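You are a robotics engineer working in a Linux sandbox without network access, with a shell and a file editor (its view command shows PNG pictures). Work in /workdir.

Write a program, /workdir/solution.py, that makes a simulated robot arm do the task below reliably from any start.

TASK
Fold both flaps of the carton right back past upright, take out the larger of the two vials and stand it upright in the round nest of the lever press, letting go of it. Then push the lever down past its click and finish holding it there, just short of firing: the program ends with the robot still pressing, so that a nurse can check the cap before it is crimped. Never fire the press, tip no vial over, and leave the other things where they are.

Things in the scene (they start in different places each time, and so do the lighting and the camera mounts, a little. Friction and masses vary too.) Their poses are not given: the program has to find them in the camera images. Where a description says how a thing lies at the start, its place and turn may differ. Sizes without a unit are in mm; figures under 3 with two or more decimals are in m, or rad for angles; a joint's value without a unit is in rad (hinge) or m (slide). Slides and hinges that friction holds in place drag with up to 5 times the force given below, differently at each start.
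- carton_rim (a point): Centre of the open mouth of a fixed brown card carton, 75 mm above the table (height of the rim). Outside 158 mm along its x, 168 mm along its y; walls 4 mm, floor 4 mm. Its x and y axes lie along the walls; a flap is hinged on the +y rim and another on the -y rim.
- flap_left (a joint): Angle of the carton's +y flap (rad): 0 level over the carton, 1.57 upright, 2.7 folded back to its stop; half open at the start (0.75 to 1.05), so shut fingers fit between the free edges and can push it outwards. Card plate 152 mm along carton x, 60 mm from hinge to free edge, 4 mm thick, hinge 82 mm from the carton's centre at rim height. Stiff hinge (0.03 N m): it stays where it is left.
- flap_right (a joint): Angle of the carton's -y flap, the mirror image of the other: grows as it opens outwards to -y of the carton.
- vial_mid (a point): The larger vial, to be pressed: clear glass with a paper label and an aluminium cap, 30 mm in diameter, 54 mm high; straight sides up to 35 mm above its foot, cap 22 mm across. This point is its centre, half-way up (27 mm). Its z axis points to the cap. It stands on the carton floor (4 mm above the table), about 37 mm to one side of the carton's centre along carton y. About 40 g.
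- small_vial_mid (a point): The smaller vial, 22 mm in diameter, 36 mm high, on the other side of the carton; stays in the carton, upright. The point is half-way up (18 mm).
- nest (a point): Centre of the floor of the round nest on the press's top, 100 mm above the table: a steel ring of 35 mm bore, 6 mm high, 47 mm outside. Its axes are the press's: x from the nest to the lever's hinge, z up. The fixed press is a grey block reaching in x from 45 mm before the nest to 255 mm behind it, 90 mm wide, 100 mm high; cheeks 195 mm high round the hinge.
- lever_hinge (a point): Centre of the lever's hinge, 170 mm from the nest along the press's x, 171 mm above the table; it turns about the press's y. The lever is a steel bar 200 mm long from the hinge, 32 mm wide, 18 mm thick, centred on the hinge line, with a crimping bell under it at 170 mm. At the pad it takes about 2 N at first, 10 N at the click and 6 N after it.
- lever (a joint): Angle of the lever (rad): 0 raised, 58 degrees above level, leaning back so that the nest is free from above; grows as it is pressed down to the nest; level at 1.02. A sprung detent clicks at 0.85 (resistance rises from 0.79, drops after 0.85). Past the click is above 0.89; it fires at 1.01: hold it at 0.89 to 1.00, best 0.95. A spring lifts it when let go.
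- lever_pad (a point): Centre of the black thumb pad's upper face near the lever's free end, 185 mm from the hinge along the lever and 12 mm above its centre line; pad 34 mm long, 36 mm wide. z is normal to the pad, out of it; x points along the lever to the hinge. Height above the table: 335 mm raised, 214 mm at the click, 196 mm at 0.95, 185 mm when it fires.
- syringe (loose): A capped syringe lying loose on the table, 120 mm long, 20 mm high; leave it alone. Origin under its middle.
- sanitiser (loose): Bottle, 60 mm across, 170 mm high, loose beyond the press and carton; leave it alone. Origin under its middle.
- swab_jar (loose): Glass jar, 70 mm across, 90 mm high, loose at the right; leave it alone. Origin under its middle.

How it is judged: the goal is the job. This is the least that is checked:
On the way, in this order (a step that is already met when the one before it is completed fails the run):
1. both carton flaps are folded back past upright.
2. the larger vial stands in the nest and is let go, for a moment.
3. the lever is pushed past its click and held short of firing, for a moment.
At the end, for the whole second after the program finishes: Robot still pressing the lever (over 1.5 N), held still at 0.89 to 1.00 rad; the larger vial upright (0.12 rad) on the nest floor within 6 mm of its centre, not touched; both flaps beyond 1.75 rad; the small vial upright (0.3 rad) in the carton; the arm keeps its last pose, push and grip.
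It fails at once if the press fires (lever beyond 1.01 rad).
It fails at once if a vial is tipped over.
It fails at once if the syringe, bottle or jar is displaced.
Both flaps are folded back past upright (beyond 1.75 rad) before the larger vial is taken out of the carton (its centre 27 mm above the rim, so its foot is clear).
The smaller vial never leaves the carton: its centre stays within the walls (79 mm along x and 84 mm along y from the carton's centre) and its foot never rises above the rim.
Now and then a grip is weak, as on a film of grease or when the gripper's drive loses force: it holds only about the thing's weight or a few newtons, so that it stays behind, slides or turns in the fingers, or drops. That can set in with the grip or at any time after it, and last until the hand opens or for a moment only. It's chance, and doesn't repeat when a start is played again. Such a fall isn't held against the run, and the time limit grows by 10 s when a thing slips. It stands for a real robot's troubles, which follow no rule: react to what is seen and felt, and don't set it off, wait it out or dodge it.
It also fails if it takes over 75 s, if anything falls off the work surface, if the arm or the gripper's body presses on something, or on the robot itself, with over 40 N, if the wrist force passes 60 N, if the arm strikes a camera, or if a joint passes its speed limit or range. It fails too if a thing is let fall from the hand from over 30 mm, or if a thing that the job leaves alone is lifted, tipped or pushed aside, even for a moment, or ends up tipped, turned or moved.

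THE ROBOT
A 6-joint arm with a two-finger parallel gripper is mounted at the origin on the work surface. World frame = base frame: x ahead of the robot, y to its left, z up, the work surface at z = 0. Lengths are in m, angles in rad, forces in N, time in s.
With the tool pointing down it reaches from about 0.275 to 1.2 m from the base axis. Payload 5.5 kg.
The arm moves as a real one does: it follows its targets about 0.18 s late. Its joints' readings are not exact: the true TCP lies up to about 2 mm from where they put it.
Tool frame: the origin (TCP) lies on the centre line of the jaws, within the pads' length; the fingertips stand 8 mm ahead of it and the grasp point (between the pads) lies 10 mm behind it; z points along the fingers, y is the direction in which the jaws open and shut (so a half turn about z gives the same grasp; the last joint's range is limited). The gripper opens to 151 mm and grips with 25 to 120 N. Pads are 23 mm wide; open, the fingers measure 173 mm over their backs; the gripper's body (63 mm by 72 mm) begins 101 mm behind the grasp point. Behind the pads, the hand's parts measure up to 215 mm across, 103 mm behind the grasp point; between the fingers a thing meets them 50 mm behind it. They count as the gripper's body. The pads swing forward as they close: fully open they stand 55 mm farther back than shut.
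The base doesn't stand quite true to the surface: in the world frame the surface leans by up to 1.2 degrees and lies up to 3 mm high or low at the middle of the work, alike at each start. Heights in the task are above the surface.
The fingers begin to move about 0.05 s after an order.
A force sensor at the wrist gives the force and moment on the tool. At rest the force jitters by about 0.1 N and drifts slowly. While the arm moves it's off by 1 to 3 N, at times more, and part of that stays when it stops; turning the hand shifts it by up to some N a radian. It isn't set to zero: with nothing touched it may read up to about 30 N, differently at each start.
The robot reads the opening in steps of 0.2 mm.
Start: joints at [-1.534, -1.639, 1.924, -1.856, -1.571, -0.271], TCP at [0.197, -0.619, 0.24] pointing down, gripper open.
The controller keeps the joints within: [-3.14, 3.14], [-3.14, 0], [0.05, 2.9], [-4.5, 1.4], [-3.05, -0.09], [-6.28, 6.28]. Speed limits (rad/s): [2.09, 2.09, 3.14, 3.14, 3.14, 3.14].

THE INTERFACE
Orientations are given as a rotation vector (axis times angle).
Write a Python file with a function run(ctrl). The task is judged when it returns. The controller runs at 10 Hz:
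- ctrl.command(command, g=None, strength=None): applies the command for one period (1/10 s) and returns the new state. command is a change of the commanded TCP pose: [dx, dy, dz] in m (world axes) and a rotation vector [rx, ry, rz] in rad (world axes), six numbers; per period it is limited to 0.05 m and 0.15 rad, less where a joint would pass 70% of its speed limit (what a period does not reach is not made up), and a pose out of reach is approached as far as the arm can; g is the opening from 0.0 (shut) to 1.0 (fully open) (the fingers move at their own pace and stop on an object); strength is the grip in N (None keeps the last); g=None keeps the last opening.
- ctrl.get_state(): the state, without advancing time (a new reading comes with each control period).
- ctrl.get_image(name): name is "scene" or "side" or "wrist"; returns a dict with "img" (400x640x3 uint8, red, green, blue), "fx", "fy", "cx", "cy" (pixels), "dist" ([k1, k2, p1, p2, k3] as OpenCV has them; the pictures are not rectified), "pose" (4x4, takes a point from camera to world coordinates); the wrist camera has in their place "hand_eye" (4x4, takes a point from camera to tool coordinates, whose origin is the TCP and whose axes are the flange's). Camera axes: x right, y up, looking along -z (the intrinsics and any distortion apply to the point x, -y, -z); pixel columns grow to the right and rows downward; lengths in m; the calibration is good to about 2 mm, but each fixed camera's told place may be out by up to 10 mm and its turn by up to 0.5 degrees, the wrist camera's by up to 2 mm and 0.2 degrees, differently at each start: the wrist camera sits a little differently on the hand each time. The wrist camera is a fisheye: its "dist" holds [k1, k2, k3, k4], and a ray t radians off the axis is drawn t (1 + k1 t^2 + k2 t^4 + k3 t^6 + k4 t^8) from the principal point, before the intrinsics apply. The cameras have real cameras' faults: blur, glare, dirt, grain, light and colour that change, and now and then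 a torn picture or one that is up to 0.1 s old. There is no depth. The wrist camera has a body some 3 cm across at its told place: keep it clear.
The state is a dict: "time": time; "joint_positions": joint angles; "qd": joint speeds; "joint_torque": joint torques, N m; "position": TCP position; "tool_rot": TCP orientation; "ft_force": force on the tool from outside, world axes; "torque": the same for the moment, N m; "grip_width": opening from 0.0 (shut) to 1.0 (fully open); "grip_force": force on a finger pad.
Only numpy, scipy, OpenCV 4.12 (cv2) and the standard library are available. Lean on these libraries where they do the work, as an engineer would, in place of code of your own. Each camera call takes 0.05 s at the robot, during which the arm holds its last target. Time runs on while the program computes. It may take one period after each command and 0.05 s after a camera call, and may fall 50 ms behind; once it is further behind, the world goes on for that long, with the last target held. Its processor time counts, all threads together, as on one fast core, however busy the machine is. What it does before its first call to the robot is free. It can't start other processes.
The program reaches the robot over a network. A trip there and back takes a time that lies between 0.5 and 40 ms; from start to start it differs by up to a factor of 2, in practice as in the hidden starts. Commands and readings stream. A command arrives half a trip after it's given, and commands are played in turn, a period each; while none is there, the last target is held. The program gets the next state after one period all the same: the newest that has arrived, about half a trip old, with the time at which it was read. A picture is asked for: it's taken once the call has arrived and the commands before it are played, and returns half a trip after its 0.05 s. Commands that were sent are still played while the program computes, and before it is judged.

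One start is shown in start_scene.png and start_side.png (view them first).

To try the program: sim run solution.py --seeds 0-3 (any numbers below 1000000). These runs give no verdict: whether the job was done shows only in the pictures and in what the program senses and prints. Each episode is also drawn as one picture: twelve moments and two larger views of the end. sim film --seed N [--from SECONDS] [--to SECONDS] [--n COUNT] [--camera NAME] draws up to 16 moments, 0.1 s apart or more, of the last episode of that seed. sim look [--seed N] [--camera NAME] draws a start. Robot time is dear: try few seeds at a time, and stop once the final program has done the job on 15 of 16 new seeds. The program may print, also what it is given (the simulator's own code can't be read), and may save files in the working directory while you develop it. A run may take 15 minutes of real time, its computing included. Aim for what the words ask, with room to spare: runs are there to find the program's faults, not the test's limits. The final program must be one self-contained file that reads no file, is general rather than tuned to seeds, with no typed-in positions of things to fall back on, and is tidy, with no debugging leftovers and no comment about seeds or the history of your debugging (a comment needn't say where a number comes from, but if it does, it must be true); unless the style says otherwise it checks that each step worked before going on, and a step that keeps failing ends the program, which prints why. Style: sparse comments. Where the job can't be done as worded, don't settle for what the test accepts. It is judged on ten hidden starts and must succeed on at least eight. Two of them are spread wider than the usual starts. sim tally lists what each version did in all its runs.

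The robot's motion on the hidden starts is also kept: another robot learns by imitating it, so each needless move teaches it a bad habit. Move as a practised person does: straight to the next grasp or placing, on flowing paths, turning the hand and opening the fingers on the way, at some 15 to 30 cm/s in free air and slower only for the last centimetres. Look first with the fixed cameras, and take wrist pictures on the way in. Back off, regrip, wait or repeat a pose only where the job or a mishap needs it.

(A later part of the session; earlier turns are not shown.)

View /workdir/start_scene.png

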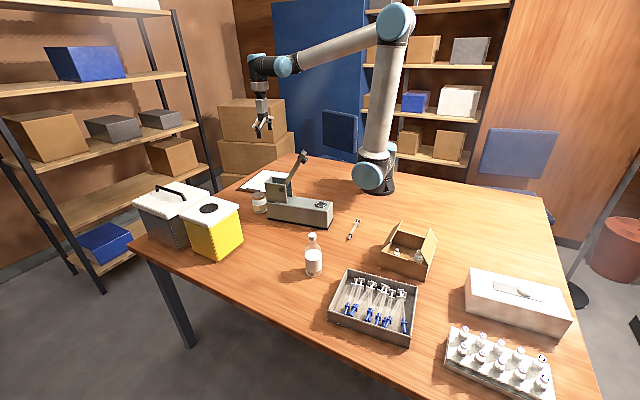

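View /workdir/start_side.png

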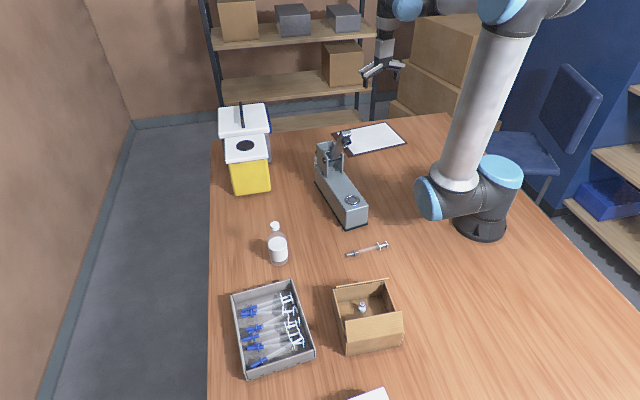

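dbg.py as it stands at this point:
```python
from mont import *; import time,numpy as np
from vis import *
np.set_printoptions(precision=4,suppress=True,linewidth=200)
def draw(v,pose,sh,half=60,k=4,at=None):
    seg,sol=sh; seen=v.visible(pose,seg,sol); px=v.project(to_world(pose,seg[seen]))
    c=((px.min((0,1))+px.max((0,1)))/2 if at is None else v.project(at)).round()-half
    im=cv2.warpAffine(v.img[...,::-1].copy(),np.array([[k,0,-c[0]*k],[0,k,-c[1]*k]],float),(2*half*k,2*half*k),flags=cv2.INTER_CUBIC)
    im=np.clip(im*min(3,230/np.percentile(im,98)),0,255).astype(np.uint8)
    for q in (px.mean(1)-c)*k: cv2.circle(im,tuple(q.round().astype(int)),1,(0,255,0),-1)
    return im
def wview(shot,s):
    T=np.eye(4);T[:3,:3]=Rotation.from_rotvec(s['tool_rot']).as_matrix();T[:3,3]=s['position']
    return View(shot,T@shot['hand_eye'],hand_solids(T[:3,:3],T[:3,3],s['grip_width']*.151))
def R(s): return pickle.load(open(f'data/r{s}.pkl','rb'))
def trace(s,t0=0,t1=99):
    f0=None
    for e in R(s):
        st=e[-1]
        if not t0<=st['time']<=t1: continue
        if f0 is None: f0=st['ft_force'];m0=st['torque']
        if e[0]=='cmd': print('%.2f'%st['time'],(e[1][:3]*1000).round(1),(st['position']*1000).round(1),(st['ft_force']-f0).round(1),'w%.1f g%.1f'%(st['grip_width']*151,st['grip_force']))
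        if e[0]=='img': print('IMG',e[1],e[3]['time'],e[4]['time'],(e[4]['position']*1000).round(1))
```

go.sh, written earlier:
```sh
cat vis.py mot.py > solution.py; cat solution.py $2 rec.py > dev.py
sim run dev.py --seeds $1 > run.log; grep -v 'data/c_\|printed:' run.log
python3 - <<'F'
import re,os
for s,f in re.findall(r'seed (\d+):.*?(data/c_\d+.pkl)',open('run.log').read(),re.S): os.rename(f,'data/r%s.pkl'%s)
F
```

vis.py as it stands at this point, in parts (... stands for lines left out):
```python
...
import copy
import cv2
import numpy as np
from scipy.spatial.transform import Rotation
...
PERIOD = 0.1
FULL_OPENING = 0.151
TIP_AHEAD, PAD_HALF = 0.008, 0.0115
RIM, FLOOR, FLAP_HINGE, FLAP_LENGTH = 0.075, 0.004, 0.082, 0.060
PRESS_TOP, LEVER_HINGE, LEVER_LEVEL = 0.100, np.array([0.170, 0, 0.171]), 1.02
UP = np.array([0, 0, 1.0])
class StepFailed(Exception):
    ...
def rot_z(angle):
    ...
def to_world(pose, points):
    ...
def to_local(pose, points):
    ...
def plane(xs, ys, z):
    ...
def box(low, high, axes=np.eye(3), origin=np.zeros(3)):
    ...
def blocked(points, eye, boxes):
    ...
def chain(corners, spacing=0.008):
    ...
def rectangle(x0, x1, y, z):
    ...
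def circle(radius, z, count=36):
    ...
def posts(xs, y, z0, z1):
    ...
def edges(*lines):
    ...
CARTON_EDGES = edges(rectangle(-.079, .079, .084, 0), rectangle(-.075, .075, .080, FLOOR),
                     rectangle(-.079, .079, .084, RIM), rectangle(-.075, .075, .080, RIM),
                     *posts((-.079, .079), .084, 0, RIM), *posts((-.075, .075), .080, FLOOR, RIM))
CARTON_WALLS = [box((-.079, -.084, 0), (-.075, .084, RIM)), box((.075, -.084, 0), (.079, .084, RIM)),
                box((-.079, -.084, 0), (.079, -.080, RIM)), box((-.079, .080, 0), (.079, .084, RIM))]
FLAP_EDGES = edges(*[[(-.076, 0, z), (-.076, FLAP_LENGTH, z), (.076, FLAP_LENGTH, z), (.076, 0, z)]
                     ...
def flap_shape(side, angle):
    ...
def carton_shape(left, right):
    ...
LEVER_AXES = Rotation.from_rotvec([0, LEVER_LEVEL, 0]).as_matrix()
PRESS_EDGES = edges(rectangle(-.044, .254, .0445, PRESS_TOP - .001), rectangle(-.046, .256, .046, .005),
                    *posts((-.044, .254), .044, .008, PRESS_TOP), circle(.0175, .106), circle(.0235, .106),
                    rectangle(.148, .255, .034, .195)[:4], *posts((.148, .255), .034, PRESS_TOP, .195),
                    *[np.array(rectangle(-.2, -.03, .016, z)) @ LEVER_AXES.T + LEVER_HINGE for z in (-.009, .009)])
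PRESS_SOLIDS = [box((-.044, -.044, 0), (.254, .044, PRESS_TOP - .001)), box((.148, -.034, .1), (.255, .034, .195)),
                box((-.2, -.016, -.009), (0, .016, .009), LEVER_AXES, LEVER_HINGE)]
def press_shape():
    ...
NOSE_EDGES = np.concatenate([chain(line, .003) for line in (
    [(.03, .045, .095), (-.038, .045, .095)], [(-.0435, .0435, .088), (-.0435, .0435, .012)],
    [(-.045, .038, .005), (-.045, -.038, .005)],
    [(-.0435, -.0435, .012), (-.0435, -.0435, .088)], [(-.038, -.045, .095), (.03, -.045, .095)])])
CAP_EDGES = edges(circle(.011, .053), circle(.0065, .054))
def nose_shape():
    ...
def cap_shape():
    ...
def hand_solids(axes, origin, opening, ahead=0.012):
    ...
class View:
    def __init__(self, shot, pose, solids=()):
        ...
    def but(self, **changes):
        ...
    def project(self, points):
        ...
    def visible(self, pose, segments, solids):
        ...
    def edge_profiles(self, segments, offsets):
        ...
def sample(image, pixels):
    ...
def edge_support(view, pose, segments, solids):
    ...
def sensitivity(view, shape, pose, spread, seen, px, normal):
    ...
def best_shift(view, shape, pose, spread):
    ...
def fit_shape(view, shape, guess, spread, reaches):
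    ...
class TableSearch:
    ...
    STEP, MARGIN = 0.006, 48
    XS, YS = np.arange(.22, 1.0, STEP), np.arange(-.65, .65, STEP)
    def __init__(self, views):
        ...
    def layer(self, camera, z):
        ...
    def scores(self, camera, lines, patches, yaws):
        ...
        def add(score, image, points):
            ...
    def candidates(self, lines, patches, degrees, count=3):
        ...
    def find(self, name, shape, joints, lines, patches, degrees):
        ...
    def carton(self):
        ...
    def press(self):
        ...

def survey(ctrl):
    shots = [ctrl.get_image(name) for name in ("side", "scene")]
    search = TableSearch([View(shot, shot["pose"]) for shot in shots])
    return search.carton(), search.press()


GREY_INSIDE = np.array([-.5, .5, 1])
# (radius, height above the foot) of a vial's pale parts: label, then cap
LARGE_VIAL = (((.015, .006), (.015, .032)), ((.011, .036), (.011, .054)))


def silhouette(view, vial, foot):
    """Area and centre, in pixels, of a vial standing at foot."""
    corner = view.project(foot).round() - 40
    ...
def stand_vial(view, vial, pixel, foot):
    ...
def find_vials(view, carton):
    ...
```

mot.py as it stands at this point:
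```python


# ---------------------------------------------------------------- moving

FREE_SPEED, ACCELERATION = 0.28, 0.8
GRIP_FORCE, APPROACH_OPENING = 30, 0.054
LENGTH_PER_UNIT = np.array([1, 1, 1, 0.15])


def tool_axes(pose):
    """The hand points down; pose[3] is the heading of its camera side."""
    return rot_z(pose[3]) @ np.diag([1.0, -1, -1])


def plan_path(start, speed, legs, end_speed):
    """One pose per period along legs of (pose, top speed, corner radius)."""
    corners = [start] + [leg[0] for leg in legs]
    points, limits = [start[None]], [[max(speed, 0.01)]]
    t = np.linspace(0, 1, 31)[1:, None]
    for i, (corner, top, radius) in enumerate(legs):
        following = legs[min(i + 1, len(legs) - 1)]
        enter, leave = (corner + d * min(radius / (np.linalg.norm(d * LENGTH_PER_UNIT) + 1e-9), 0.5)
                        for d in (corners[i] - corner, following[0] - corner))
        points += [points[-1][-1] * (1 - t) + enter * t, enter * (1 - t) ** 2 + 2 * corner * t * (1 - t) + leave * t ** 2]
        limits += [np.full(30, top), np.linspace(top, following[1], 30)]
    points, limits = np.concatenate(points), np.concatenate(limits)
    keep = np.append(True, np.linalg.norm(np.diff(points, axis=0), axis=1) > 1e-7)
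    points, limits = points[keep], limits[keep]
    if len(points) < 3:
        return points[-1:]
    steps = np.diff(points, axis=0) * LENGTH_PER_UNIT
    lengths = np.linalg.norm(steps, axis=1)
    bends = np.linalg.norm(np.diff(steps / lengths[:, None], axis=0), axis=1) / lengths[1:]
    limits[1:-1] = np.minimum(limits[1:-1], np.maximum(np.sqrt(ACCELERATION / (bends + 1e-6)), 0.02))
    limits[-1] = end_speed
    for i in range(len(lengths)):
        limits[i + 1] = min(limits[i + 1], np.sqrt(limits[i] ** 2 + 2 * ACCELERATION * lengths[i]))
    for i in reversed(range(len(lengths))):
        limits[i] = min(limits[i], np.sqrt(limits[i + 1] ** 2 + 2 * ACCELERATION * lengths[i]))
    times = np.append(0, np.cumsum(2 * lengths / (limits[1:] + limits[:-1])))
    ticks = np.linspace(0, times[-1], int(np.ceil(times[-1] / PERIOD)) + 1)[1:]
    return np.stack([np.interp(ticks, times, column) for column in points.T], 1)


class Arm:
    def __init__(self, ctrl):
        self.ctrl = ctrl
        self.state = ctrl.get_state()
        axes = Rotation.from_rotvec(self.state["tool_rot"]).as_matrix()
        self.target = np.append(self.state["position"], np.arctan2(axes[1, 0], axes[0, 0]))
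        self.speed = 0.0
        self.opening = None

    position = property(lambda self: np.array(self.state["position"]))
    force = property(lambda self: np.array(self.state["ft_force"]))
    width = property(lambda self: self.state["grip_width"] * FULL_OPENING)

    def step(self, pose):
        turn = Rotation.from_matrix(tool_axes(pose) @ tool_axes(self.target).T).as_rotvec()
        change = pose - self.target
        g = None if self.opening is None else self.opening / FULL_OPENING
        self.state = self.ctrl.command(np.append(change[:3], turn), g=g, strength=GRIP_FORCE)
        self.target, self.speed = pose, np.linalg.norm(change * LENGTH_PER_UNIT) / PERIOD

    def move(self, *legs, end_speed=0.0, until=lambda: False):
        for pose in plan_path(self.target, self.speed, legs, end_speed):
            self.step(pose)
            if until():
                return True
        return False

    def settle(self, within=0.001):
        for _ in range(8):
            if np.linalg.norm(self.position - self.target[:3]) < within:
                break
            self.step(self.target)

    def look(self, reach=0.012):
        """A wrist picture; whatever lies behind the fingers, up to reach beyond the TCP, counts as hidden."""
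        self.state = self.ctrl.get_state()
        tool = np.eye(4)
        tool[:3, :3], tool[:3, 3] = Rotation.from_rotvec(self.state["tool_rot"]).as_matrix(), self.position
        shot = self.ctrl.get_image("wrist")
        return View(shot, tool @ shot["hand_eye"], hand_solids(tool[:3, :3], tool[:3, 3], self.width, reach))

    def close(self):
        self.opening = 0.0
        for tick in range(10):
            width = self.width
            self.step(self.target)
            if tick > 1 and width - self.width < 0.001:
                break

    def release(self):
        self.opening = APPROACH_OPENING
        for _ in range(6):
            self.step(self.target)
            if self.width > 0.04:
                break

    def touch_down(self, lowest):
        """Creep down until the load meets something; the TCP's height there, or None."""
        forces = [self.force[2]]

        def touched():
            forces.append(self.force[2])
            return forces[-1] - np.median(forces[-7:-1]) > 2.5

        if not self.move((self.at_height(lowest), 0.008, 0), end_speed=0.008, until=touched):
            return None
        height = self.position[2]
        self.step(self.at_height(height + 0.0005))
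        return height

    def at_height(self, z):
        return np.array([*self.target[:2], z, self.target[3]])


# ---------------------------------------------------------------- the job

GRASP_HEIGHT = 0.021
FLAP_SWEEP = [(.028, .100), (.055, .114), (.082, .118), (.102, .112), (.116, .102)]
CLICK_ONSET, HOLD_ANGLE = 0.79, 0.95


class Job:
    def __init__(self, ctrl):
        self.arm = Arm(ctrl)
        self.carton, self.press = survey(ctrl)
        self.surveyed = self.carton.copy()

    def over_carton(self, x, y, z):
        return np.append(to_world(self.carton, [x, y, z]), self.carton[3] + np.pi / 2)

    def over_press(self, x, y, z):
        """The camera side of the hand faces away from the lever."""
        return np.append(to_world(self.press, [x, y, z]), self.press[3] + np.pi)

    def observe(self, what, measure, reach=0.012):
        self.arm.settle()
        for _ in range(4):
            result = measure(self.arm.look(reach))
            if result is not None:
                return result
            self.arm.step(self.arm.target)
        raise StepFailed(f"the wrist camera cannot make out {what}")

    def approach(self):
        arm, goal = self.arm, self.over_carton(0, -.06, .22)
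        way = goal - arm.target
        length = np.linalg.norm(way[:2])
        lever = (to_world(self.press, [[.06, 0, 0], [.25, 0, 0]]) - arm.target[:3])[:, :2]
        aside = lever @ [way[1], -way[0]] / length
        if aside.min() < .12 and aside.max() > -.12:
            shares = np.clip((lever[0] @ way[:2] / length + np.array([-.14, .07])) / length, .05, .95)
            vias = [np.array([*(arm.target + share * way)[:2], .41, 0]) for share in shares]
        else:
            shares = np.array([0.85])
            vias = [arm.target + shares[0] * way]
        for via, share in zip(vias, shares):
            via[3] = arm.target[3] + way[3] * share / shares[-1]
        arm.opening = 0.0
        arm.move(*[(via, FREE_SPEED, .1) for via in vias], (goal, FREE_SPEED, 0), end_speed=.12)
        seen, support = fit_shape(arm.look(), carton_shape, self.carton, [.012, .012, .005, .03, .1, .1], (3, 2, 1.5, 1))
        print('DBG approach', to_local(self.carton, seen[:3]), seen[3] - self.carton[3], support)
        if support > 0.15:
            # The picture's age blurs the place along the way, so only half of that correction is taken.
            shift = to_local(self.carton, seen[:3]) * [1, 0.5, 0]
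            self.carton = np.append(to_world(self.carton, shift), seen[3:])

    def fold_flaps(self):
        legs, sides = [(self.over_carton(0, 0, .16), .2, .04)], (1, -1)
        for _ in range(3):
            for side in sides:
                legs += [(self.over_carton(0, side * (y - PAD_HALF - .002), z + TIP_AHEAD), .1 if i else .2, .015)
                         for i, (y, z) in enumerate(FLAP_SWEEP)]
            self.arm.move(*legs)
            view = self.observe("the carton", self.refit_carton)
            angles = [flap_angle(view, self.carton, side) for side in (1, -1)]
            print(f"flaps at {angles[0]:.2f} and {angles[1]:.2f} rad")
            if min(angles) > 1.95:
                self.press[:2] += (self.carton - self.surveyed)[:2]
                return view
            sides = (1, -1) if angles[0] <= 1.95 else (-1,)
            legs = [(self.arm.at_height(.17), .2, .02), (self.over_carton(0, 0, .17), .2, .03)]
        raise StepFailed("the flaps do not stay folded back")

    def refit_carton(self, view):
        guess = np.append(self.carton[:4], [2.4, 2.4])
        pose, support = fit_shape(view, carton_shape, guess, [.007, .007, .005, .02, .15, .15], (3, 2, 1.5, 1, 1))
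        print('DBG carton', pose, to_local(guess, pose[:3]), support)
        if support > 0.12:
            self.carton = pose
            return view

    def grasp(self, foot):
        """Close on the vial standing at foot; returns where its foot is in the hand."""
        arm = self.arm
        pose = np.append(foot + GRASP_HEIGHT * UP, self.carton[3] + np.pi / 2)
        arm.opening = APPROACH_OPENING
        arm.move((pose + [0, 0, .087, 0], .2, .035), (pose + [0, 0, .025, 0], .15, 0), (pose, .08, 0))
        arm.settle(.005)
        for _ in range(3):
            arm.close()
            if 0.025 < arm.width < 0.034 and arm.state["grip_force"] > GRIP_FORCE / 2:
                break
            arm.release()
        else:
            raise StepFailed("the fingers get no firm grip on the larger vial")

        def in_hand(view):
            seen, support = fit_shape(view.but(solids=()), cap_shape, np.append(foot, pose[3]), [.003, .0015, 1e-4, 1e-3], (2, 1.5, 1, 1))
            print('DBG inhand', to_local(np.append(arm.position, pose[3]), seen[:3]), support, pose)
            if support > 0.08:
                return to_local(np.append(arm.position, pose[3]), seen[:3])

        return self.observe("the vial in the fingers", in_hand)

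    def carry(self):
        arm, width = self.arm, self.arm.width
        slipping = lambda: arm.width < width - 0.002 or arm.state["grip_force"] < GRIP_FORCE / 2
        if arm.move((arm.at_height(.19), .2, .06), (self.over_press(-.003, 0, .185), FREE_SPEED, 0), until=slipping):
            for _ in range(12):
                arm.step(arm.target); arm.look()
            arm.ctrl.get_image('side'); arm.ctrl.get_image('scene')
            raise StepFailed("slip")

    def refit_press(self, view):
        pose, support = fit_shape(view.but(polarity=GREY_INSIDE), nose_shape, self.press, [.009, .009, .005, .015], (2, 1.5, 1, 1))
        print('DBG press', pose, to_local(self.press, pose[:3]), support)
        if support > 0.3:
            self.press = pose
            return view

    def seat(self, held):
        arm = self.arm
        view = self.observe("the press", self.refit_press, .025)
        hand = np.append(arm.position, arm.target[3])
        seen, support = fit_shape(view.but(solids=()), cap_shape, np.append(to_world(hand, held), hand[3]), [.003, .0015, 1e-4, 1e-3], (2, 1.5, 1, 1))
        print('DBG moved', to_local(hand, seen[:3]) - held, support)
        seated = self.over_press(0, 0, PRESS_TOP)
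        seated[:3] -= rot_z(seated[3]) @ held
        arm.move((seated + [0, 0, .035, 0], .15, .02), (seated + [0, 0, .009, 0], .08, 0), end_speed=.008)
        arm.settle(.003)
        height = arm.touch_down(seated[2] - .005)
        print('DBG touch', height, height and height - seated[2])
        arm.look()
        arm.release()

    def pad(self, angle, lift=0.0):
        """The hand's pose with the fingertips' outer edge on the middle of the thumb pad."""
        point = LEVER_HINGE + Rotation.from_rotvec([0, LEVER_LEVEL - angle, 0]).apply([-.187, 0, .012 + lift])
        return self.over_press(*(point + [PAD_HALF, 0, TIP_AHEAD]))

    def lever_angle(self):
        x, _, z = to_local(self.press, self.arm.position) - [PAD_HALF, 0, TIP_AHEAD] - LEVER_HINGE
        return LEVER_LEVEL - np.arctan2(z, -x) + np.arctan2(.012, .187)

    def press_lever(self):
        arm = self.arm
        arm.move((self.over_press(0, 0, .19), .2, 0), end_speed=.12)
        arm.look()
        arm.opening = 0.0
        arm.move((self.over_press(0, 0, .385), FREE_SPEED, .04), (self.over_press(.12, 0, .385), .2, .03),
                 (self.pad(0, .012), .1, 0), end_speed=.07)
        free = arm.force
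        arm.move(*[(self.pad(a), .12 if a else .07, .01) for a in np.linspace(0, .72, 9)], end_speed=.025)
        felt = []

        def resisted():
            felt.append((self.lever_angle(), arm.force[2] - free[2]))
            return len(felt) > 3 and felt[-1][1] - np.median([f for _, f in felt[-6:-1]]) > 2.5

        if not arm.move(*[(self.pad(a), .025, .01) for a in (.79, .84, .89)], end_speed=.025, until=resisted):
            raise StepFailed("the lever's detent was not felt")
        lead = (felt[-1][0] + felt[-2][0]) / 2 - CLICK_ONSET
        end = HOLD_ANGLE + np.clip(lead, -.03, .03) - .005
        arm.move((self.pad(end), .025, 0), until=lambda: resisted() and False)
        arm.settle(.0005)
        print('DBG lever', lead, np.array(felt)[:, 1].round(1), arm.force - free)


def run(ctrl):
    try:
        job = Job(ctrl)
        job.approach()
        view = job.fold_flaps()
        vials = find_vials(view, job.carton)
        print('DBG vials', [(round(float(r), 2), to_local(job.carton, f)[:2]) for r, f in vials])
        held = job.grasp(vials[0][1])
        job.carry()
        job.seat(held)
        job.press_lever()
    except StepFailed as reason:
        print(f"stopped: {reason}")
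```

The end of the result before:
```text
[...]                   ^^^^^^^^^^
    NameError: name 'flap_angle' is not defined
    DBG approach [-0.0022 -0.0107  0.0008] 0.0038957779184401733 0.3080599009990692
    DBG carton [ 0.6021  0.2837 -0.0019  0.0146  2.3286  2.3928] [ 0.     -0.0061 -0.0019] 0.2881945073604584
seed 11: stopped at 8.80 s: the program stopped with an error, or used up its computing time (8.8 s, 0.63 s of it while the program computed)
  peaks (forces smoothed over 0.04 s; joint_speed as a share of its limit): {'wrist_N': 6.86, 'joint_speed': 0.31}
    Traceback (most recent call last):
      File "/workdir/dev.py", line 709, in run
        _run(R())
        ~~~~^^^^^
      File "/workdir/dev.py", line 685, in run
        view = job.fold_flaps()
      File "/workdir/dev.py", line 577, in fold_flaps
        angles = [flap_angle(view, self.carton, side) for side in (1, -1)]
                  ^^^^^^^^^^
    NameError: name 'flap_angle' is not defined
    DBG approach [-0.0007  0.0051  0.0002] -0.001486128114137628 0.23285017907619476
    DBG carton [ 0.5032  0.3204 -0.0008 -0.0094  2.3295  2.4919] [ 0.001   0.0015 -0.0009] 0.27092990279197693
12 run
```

```bash
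cd /workdir; python3 - <<'E'
s=open('vis.py').read()
s=s.replace("GREY_INSIDE = ",'''def flap_angle(view, carton, side):
    angles = np.arange(0.7, 2.71, 0.04)
    return angles[np.argmax([edge_support(view, carton, *flap_shape(side, angle)) for angle in angles])]


GREY_INSIDE = ''')
open('vis.py','w').write(s)
s=open('mot.py').read()
s=s.replace("[1, 0.5, 0]","[1, 0.85, 0]").replace("so only half of that correction is taken","so that correction is not taken in full")
open('mot.py','w').write(s)
E
cat > t6.py <<'E'
from dbg import *
import re
C=[np.array(x.split(),float) for x in re.findall(r'DBG carton \[(.*?)\]',open('run.log').read())]
ims=[]
for s,c in enumerate(C):
    e=[e for e in R(s) if e[0]=='img'][3];v=wview(e[2],e[3]);o=[];A=np.arange(.7,2.71,.04);t=time.process_time()
    for sd in(1,-1):
        y=np.array([edge_support(v,c,*flap_shape(sd,a)) for a in A]);o+=['%.2f:%.2f/%.2f'%(A[y.argmax()],y[A>1.95].max(),y[A<1.8].max())]
    t=time.process_time()-t
    vs=find_vials(v,c);f=vs[0][1];p,q=fit_shape(v,cap_shape,np.append(f,0),[.0015,.0015,1e-4,1e-3],(1.5,1,1))
    print(s,o,'%.3f'%t,[round(float(r),2) for r,_ in vs],to_local(c,f)[:2],1e3*(p[:2]-f[:2]),round(q,2))
    ims.append(draw(v,c,carton_shape(*c[4:]),120,2))
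cv2.imwrite('a.png',grid(ims,4))
E
OPENBLAS_NUM_THREADS=1 python3 t6.py
```

View /workdir/a.png

```text
0 ['2.10:0.55/0.15', '2.62:0.48/0.15'] 0.052 [1.13, 0.53] [ 0.0054 -0.0376] [ 0.3575 -1.8037] 0.15
1 ['2.34:0.39/0.21', '2.50:0.45/0.15'] 0.047 [1.05, 0.61] [-0.0044  0.0364] [-0.0499  0.2183] 0.24
2 ['2.30:0.46/0.20', '2.54:0.52/0.14'] 0.046 [1.12, 0.71, 0.55, 0.24] [0.0025 0.0404] [-0.0683 -0.331 ] 0.2
3 ['2.22:0.59/0.16', '2.50:0.58/0.14'] 0.051 [1.08, 0.6] [-0.0095  0.0372] [-0.1784  0.2869] 0.25
4 ['2.18:0.57/0.16', '2.62:0.48/0.13'] 0.056 [1.15, 0.56] [-0.0076 -0.0341] [-1.0119 -0.4861] 0.15
5 ['2.38:0.41/0.17', '2.50:0.64/0.12'] 0.047 [1.0, 0.54] [-0.0107  0.0372] [ 0.1133 -0.4613] 0.25
6 ['2.30:0.42/0.17', '2.38:0.44/0.11'] 0.048 [1.03, 1.64, 0.57, 0.25, 0.2] [0.0114 0.0398] [ 0.2083 -0.4881] 0.24
7 ['2.22:0.59/0.11', '2.58:0.48/0.13'] 0.047 [1.1, 0.6, 0.5, 0.4] [ 0.0078 -0.0355] [-0.0332 -0.1125] 0.19
8 ['2.18:0.50/0.16', '2.54:0.56/0.14'] 0.053 [1.07, 1.27, 0.59] [-0.003  -0.0434] [-0.1892 -0.2443] 0.21
9 ['2.34:0.51/0.23', '2.54:0.60/0.13'] 0.046 [1.32, 0.55, 0.36, 3.61, 0.14] [ 0.0065 -0.0496] [0.444  0.9955] 0.14
10 ['2.30:0.38/0.17', '2.50:0.55/0.14'] 0.046 [1.06, 0.57] [ 0.0084 -0.0394] [ 0.0093 -0.2499] 0.21
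11 ['2.14:0.50/0.15', '2.58:0.58/0.13'] 0.049 [1.08, 0.5] [-0.0086 -0.0331] [-0.4418 -1.0314] 0.19
```

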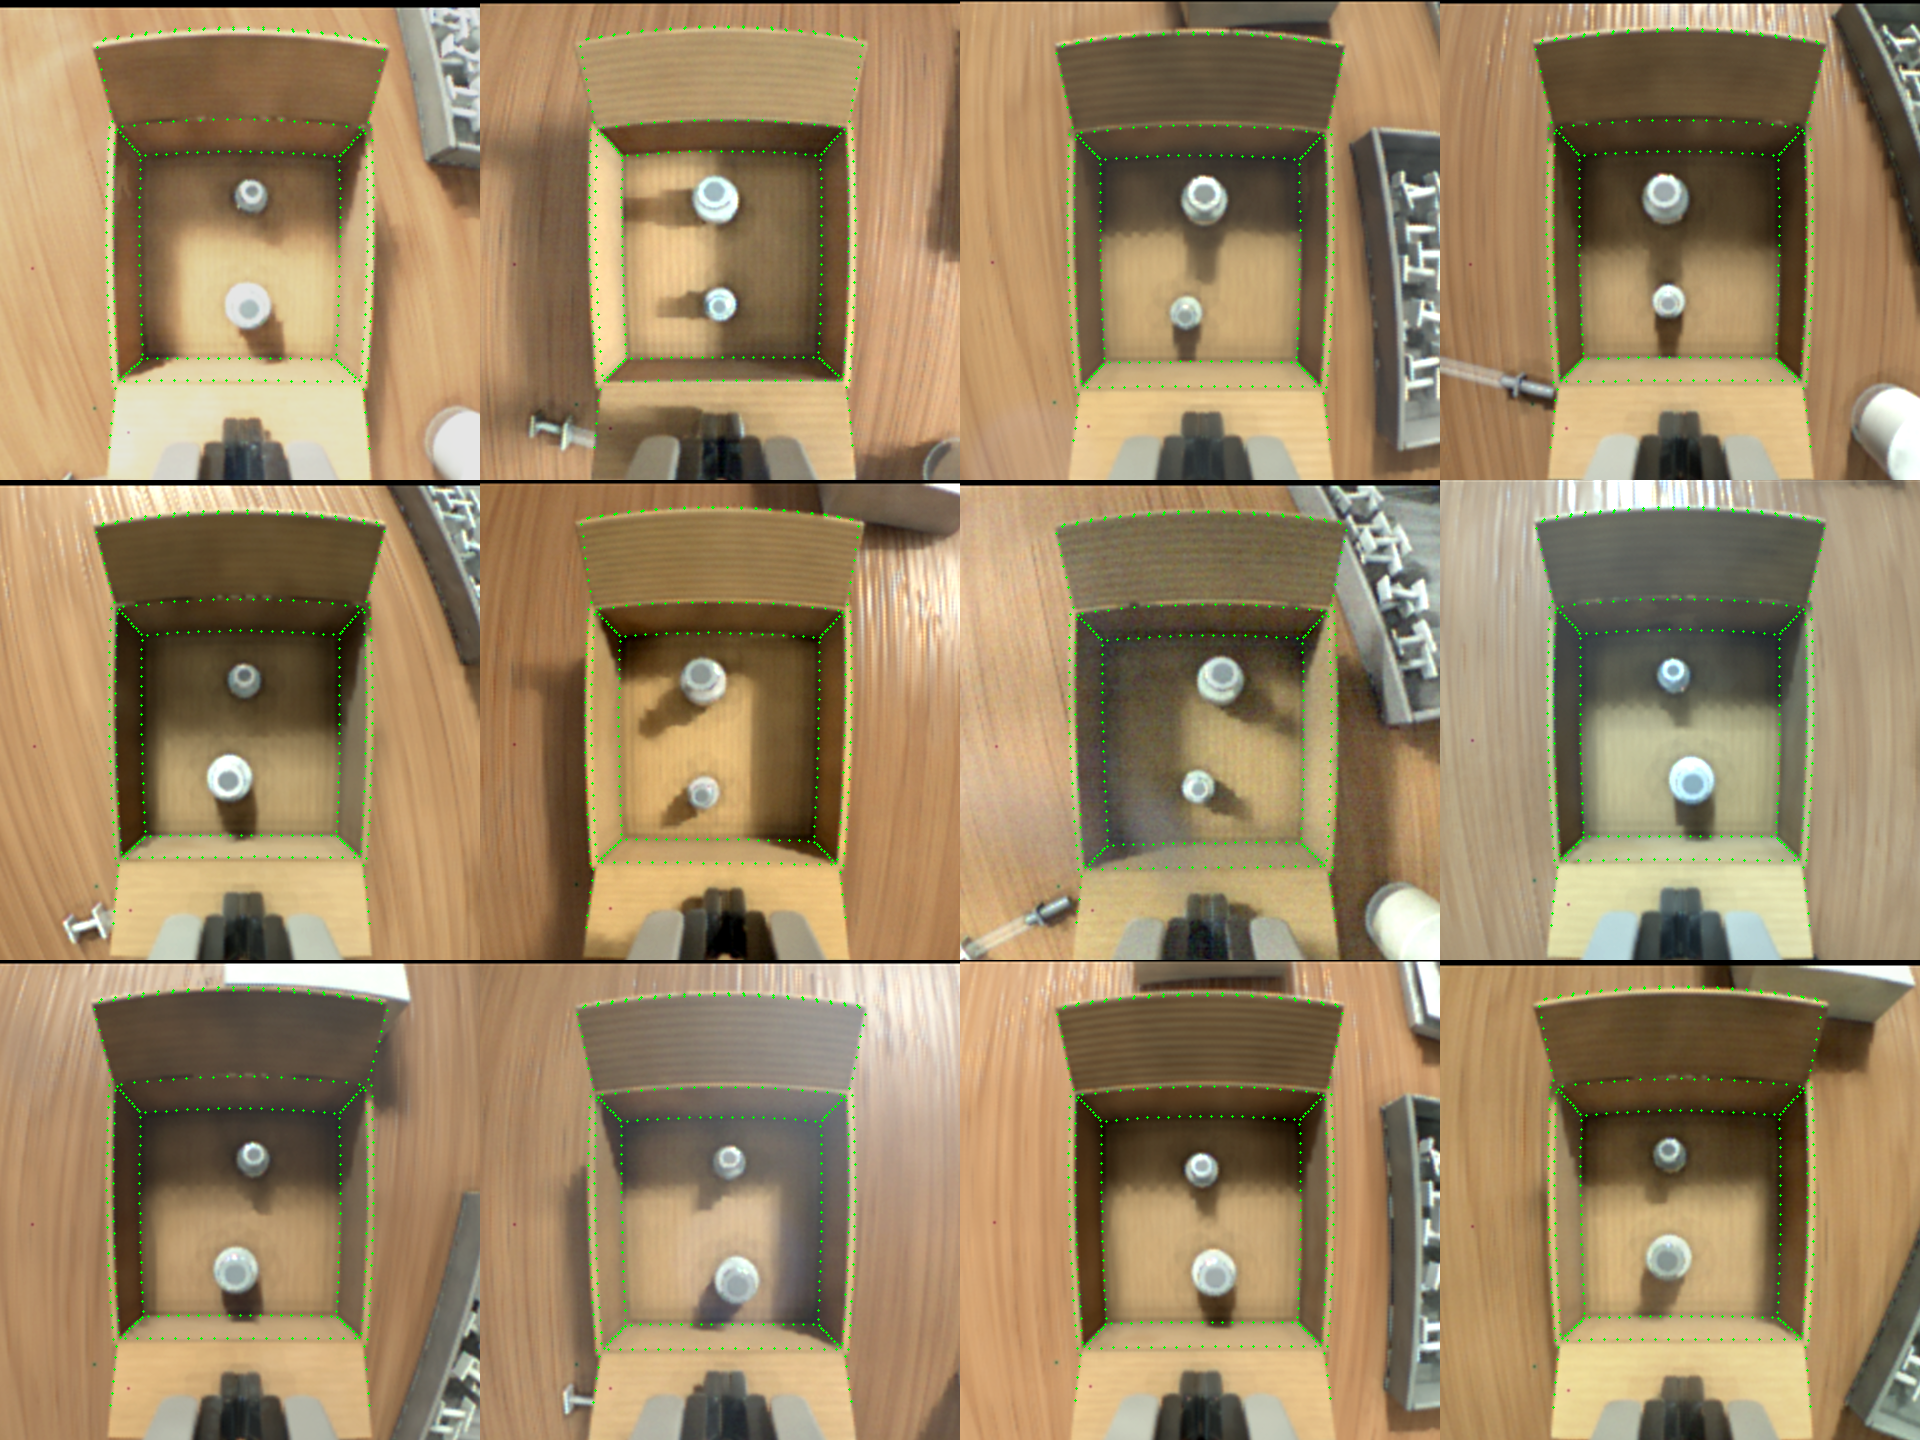

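```bash
cd /workdir; python3 - <<'E'
s=open('vis.py').read()
s=s[:s.index("# (radius, height")]+'''

def vial_outline(eyes, grow=0.0):
    """The larger vial's pale outline (label and cap), for eyes given relative to its foot."""
    rings = np.array([circle(radius + grow, z, 24) for radius, z in ((.015, .006), (.015, .030), (.011, .053))])
    eyes = eyes[:, None, None]
    on_floor = eyes + (rings - eyes) * eyes[..., 2:] / (eyes - rings)[..., 2:]
    outermost = (on_floor * circle(1, 0, 24)).sum(-1).argmax(1)
    return rings[outermost, np.arange(rings.shape[1])]


def find_vial(view, frame, xs, ys, z):
    """The foot of the larger vial, if it stands upright on this grid of the frame."""
    feet = to_world(frame, plane(xs, ys, z).reshape(-1, 3))
    outline, outwards = feet[:, None] + vial_outline(view.eye - feet), circle(.0025, 0, 24)
    grey = cv2.transform(view.log, GREY_INSIDE[None])
    contrast = sample(grey, view.project(outline - outwards)) - sample(grey, view.project(outline + outwards))
    scores = np.sort(contrast, axis=1)[:, :12].mean(1)
    foot = feet[scores.argmax()]
    segments = chain(vial_outline((view.eye - foot)[None])[0])
    pose, support = fit_shape(view.but(polarity=GREY_INSIDE), lambda: (segments, []), np.append(foot, 0),
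                              [.001, .001, 1e-4, 1e-3], (1.5, 1))
    print('DBG vial %.2f next %.2f support %.2f' % (scores.max(), scores[np.linalg.norm(feet - foot, axis=1) > .02].max(initial=-1), support), to_local(frame, pose[:3]))
    return pose[:3] if support > 0.3 else None
'''
s=s.replace("eyes, grow=0.0","eyes").replace("radius + grow","radius")
open('vis.py','w').write(s)
s=open('mot.py').read()
s=s.replace("""z + TIP_AHEAD), .1 if i else .2, .015)
                         for i, (y, z) in enumerate(FLAP_SWEEP)]""","""z + TIP_AHEAD), speed, radius)
                         for y, z, speed, radius in FLAP_SWEEP]""")
s=s.replace("[(.028, .100), (.055, .114), (.082, .118), (.102, .112), (.116, .102)]","[(.028, .100, .2, .015), (.055, .114, .1, .015), (.082, .118, .1, .015), (.102, .112, .1, .015),\n              (.116, .102, .1, 0)]")
a=s.index("        vials = find");b=s.index("        job.carry()")
s=s[:a]+"        held = job.grasp(find_vial(view, job.carton, np.arange(-.06, .061, .003), np.arange(-.066, .067, .003), FLOOR))\n"+s[b:]
open('mot.py','w').write(s)
s=open('t6.py').read()
s=s.replace("vs=find_vials(v,c);f=vs[0][1]","t=time.process_time();f=find_vial(v,c,np.arange(-.06, .061, .003), np.arange(-.066, .067, .003), FLOOR);t=time.process_time()-t").replace("[round(float(r),2) for r,_ in vs],","").replace("print(s,o,","print(s,")
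open('t6.py','w').write(s)
E
OPENBLAS_NUM_THREADS=1 python3 t6.py; mkdir -p old; cp data/r*.pkl run.log old/; bash go.sh 0
```

```text
DBG vial 0.37 next 0.03 support 0.77 [ 0.0055 -0.0365  0.004 ]
0 0.025 [ 0.0055 -0.0365] [ 0.4581 -2.1621] 0.15
DBG vial 0.75 next 0.08 support 0.75 [-0.0035  0.0364  0.004 ]
1 0.024 [-0.0035  0.0364] [-0.812   0.1016] 0.25
DBG vial 0.75 next 0.03 support 0.69 [0.003  0.0395 0.004 ]
2 0.020 [0.003  0.0395] [-0.4567  0.5409] 0.2
DBG vial 0.92 next 0.04 support 0.70 [-0.0089  0.0364  0.004 ]
3 0.020 [-0.0089  0.0364] [-0.756   1.0695] 0.25
DBG vial 0.73 next 0.05 support 0.79 [-0.0083 -0.0329  0.004 ]
4 0.018 [-0.0083 -0.0329] [-0.7257 -1.4593] 0.16
DBG vial 0.63 next 0.06 support 0.68 [-0.01    0.0382  0.004 ]
5 0.020 [-0.01    0.0382] [-0.5197 -1.3818] 0.25
DBG vial 0.81 next 0.05 support 0.73 [0.0119 0.0395 0.004 ]
6 0.024 [0.0119 0.0395] [-0.1446 -0.0985] 0.24
DBG vial 0.52 next 0.01 support 0.85 [ 0.0084 -0.0357  0.004 ]
7 0.020 [ 0.0084 -0.0357] [-0.594  -0.0014] 0.19
DBG vial 0.67 next 0.02 support 0.84 [-0.0031 -0.0423  0.004 ]
8 0.020 [-0.0031 -0.0423] [-0.06   -1.0786] 0.2
DBG vial 0.36 next 0.03 support 0.76 [ 0.0109 -0.0427  0.004 ]
9 0.020 [ 0.0109 -0.0427] [-1.0997 -1.0419] 0.25
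DBG vial 0.61 next 0.03 support 0.82 [ 0.0085 -0.0388  0.004 ]
10 0.021 [ 0.0085 -0.0388] [-0.1792 -0.7149] 0.21
DBG vial 0.55 next 0.05 support 0.79 [-0.0086 -0.0328  0.004 ]
11 0.019 [-0.0086 -0.0328] [-0.3841 -1.2966] 0.2
seed 0: ran (23.1 s, 0.79 s of it while the program computed)
  peaks (forces smoothed over 0.04 s; joint_speed as a share of its limit): {'wrist_N': 17.96, 'joint_speed': 0.33}
    DBG approach [0.0081 0.0011 0.0047] -0.008656782063800716 0.3253752589225769
    DBG carton [ 0.5623  0.1641 -0.0005 -0.2807  2.2604  2.4281] [ 0.0003  0.0009 -0.0005] 0.29804471135139465
    flaps at 2.22 and 2.62 rad
    DBG vial 0.42 next 0.03 support 0.80 [ 0.0054 -0.0363  0.004 ]
    DBG inhand [-0.0024 -0.001  -0.0217] 0.23828060925006866 [0.5574 0.1277 0.0245 1.2901]
    DBG press [ 0.4636 -0.1122 -0.0014 -1.422 ] [ 0.0062 -0.0017 -0.0014] 0.6844093288070132
    DBG moved [ 0.0002  0.0003 -0.    ] 0.2631872892379761
    DBG touch 0.12016598739909805 -8.665696311767335e-05
    DBG lever -0.0005525721150111407 [ 4.4  4.5  5.1  5.2  5.3  5.5  5.5  8.1 12.7 11.5 10.   9.1  7.2  5.9  4.7  3.5  6.   5.9] [ 2.9074 -0.2935  5.8513]
seed 0 drawn, picture: /workdir/pics/film_60_0.png
1 run
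```

```bash
cd /workdir; bash go.sh 3-14 | grep -v 'drawn\|approach\|DBG carton'
```

```text
seed 3: ran (14.15 s, 0.78 s of it while the program computed)
  peaks (forces smoothed over 0.04 s; joint_speed as a share of its limit): {'wrist_N': 12.36, 'joint_speed': 0.26}
    flaps at 2.34 and 2.50 rad
    DBG vial 0.96 next 0.05 support 0.76 [-0.0088  0.0363  0.004 ]
    DBG inhand [-0.0004 -0.0006 -0.0216] 0.2982446849346161 [0.5508 0.1746 0.0241 1.5778]
    stopped: slip
seed 4: ran (22.6 s, 0.78 s of it while the program computed)
  peaks (forces smoothed over 0.04 s; joint_speed as a share of its limit): {'wrist_N': 12.55, 'joint_speed': 0.3}
    flaps at 2.34 and 2.58 rad
    DBG vial 0.71 next 0.05 support 0.78 [-0.0082 -0.033   0.004 ]
    DBG inhand [-0.002  -0.0006 -0.0216] 0.1949746161699295 [0.5449 0.127  0.0215 1.3263]
    DBG press [ 0.5069 -0.1926 -0.005  -1.2737] [ 0.0043 -0.0058 -0.0049] 0.6151793486184662
    DBG moved [ 0.0005  0.0002 -0.    ] 0.27742186188697815
    DBG touch 0.12005434568986094 0.003409829367516534
    DBG lever -0.015021946241437156 [ 3.3  3.5  3.1  3.4  3.4  4.   8.5 10.2  8.8  7.6  6.8  5.4  4.3  3.6  2.4  5.5  5.4] [ 2.3425 -3.8145  5.4374]
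seed 5: ran (24.62 s, 0.82 s of it while the program computed)
  peaks (forces smoothed over 0.04 s; joint_speed as a share of its limit): {'wrist_N': 12.87, 'joint_speed': 0.33}
    flaps at 2.54 and 2.46 rad
    DBG vial 0.68 next 0.05 support 0.68 [-0.0112  0.0359  0.004 ]
    DBG inhand [ 0.0006 -0.0009 -0.0216] 0.1514623612165451 [0.4616 0.3315 0.0255 1.5953]
    DBG press [ 0.5931 -0.1751 -0.0009 -1.3178] [ 0.0049 -0.0067 -0.0009] 0.6667650649029377
    DBG moved [-0.0002 -0.0002 -0.    ] 0.16813696920871735
    DBG touch 0.1211484023881866 0.00045035468294617187
    DBG lever 0.010864567030593353 [ 3.8  3.3  4.5  5.   4.7  5.   4.9  7.3 11.7 10.3  8.9  7.8  6.8  5.9  4.4  3.3  6.1  6.2  5.6] [ 2.2491 -0.8114  5.9278]
seed 6: ran (23.61 s, 0.8 s of it while the program computed)
  peaks (forces smoothed over 0.04 s; joint_speed as a share of its limit): {'wrist_N': 14.31, 'joint_speed': 0.27}
    flaps at 2.42 and 2.38 rad
    DBG vial 0.82 next 0.05 support 0.72 [0.0119 0.0394 0.004 ]
    DBG inhand [-0.0009 -0.0011 -0.0217] 0.22477014362812042 [0.6533 0.2155 0.0265 1.3621]
    DBG press [ 0.6489 -0.0457  0.0023 -1.3676] [0.0006 0.0003 0.0023] 0.497590035640293
    DBG moved [-0.0001 -0.0002 -0.    ] 0.2363792210817337
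    DBG touch 0.12229299159057944 -0.0016553317369357168
    DBG lever 0.013225016696551961 [ 6.   5.2  5.7  6.6  6.2  6.6  6.3  6.6  9.7 13.6 11.8 10.4  9.1  7.8  6.4  4.7  3.5  6.5  6.2] [1.8081 1.8013 6.0234]
seed 7: ran (22.27 s, 0.68 s of it while the program computed)
  peaks (forces smoothed over 0.04 s; joint_speed as a share of its limit): {'wrist_N': 16.32, 'joint_speed': 0.33}
    flaps at 2.42 and 2.58 rad
    DBG vial 0.52 next 0.02 support 0.84 [ 0.0085 -0.0356  0.004 ]
    DBG inhand [-0.0002 -0.0001 -0.0216] 0.20717853307724 [0.4679 0.1601 0.024  1.5291]
    DBG press [ 0.5256 -0.0422 -0.0023 -1.5613] [ 0.0042 -0.0012 -0.0023] 0.5280820579490261
    DBG moved [ 0.0005 -0.0002 -0.    ] 0.21840867400169373
    DBG touch 0.12043902747522277 0.0011290181660433413
    DBG lever -0.0013203051960850587 [ 5.4  5.1  5.1  5.3  6.   5.6  5.5 12.5 11.9 10.2  8.9  7.9  6.7  5.7  4.3  4.4  6.1  6.4] [ 2.5711 -2.33    6.2644]
seed 8: ran (14.72 s, 0.71 s of it while the program computed)
  peaks (forces smoothed over 0.04 s; joint_speed as a share of its limit): {'wrist_N': 12.9, 'joint_speed': 0.3}
    flaps at 2.58 and 2.38 rad
    DBG vial 0.62 next 0.02 support 0.79 [-0.0032 -0.0424  0.004 ]
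    DBG inhand [-0.001  -0.0001 -0.0216] 0.2222677618265152 [0.5775 0.3038 0.0252 1.6732]
    stopped: slip
seed 9: ran (22.39 s, 0.68 s of it while the program computed)
  peaks (forces smoothed over 0.04 s; joint_speed as a share of its limit): {'wrist_N': 13.82, 'joint_speed': 0.31}
    flaps at 2.38 and 2.42 rad
    DBG vial 0.36 next 0.03 support 0.76 [ 0.0109 -0.0428  0.004 ]
    DBG inhand [-0.0009 -0.0012 -0.0216] 0.2570095956325531 [0.4876 0.1015 0.0249 1.6215]
    DBG press [ 0.5378 -0.0726 -0.0001 -1.289 ] [ 0.0084 -0.0038 -0.0001] 0.5194006743212664
    DBG moved [-0.     -0.0001 -0.    ] 0.219304621219635
    DBG touch 0.12133629336374128 -0.00020647146315015685
    DBG lever 0.013272999602009117 [ 6.4  6.6  6.2  6.8  7.1  7.   7.3  8.4 14.5 12.5 11.4  9.8  8.7  8.1  6.3  5.2  6.9  7.5  7.2] [-0.0705  1.6819  7.3801]
seed 10: ran (24.27 s, 0.73 s of it while the program computed)
  peaks (forces smoothed over 0.04 s; joint_speed as a share of its limit): {'wrist_N': 11.94, 'joint_speed': 0.28}
    flaps at 2.34 and 2.50 rad
    DBG vial 0.56 next 0.02 support 0.83 [ 0.0087 -0.0388  0.004 ]
    DBG inhand [-0.0014  0.0008 -0.0216] 0.21141642332077026 [0.6113 0.2451 0.0231 1.5851]
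    DBG press [ 0.4895 -0.1904 -0.0042 -1.362 ] [ 0.0096 -0.0045 -0.0041] 0.595058220878763
    DBG moved [ 0.0001  0.0001 -0.    ] 0.24125245213508606
    DBG touch 0.11784962833749403 0.0003784085890977673
    DBG lever -0.003492186253072127 [ 4.   4.   3.6  3.4  4.   4.   4.4 11.7 10.   8.8  7.3  6.4  5.3  3.8  3.   5.3  5.6  5.6] [ 2.88   -2.5554  5.7294]
seed 11: ran (24.16 s, 0.72 s of it while the program computed)
  peaks (forces smoothed over 0.04 s; joint_speed as a share of its limit): {'wrist_N': 12.64, 'joint_speed': 0.31}
    flaps at 2.30 and 2.54 rad
    DBG vial 0.51 next 0.05 support 0.80 [-0.0087 -0.0325  0.004 ]
    DBG inhand [-0.0002 -0.0012 -0.0215] 0.2031538039445877 [0.4941 0.2868 0.0241 1.559 ]
    DBG press [ 0.5046 -0.2165 -0.0044 -1.777 ] [ 0.004  -0.0031 -0.0044] 0.5693613298835053
    DBG moved [ 0.0002 -0.0002 -0.    ] 0.25554075837135315
    DBG touch 0.11907844777594633 0.001957511466610204
    DBG lever -0.0032020627328227524 [ 3.8  3.5  3.7  3.7  3.7  4.4  5.3 11.3  9.7  8.5  7.2  6.4  5.   3.7  2.8  5.5  5.4  5.2] [ 1.5206 -3.805   4.8046]
seed 12: ran (24.39 s, 0.69 s of it while the program computed)
  peaks (forces smoothed over 0.04 s; joint_speed as a share of its limit): {'wrist_N': 14.54, 'joint_speed': 0.34}
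    flaps at 2.38 and 2.54 rad
    DBG vial 0.75 next 0.07 support 0.72 [-0.0085 -0.0332  0.004 ]
    DBG inhand [-0.0007 -0.0005 -0.0216] 0.21340787410736084 [0.4199 0.2477 0.0253 1.5135]
    DBG press [ 0.5026 -0.2132  0.0024 -1.6135] [ 0.0099 -0.0037  0.0024] 0.6790216171908943
    DBG moved [ 0.     -0.0001 -0.    ] 0.2542743384838104
    DBG touch 0.12080386483739793 -0.003235772280089158
    DBG lever 0.02648785629346695 [ 5.2  5.3  5.8  5.9  6.1  6.1  6.5  6.3  6.4 13.7 12.3 10.9  8.9  8.   6.8  5.1  4.3  4.   6.4  5.7] [1.2744 1.3084 5.6697]
seed 13: ran (14.51 s, 0.71 s of it while the program computed)
  peaks (forces smoothed over 0.04 s; joint_speed as a share of its limit): {'wrist_N': 13.08, 'joint_speed': 0.34}
    flaps at 2.34 and 2.54 rad
    DBG vial 0.60 next 0.10 support 0.63 [-0.0097  0.0446  0.004 ]
    DBG inhand [-0.0009 -0.0016 -0.0216] 0.2035713940858841 [0.4429 0.3997 0.0264 1.7558]
    stopped: slip
seed 14: ran (23.04 s, 0.72 s of it while the program computed)
  peaks (forces smoothed over 0.04 s; joint_speed as a share of its limit): {'wrist_N': 15.81, 'joint_speed': 0.26}
    flaps at 2.30 and 2.58 rad
    DBG vial 0.72 next 0.08 support 0.72 [0.0032 0.0397 0.004 ]
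    DBG inhand [ 0.0002  0.     -0.0216] 0.20018331706523895 [0.6326 0.1322 0.026  1.6707]
    DBG press [ 0.4754 -0.1217 -0.0011 -1.6526] [ 0.0067 -0.0083 -0.0011] 0.6595420286755641
    DBG moved [ 0.0014 -0.0038 -0.    ] 0.18810224533081055
    DBG touch 0.12116563120105833 0.0006695130648526754
    DBG lever 0.0016907581435334773 [ 4.7  4.9  5.8  5.4  5.9  6.   5.7  9.3 13.  11.7 10.2  9.2  7.9  6.8  5.3  4.5  6.7  6.6] [-3.4556  1.3736  6.6453]
12 run
```

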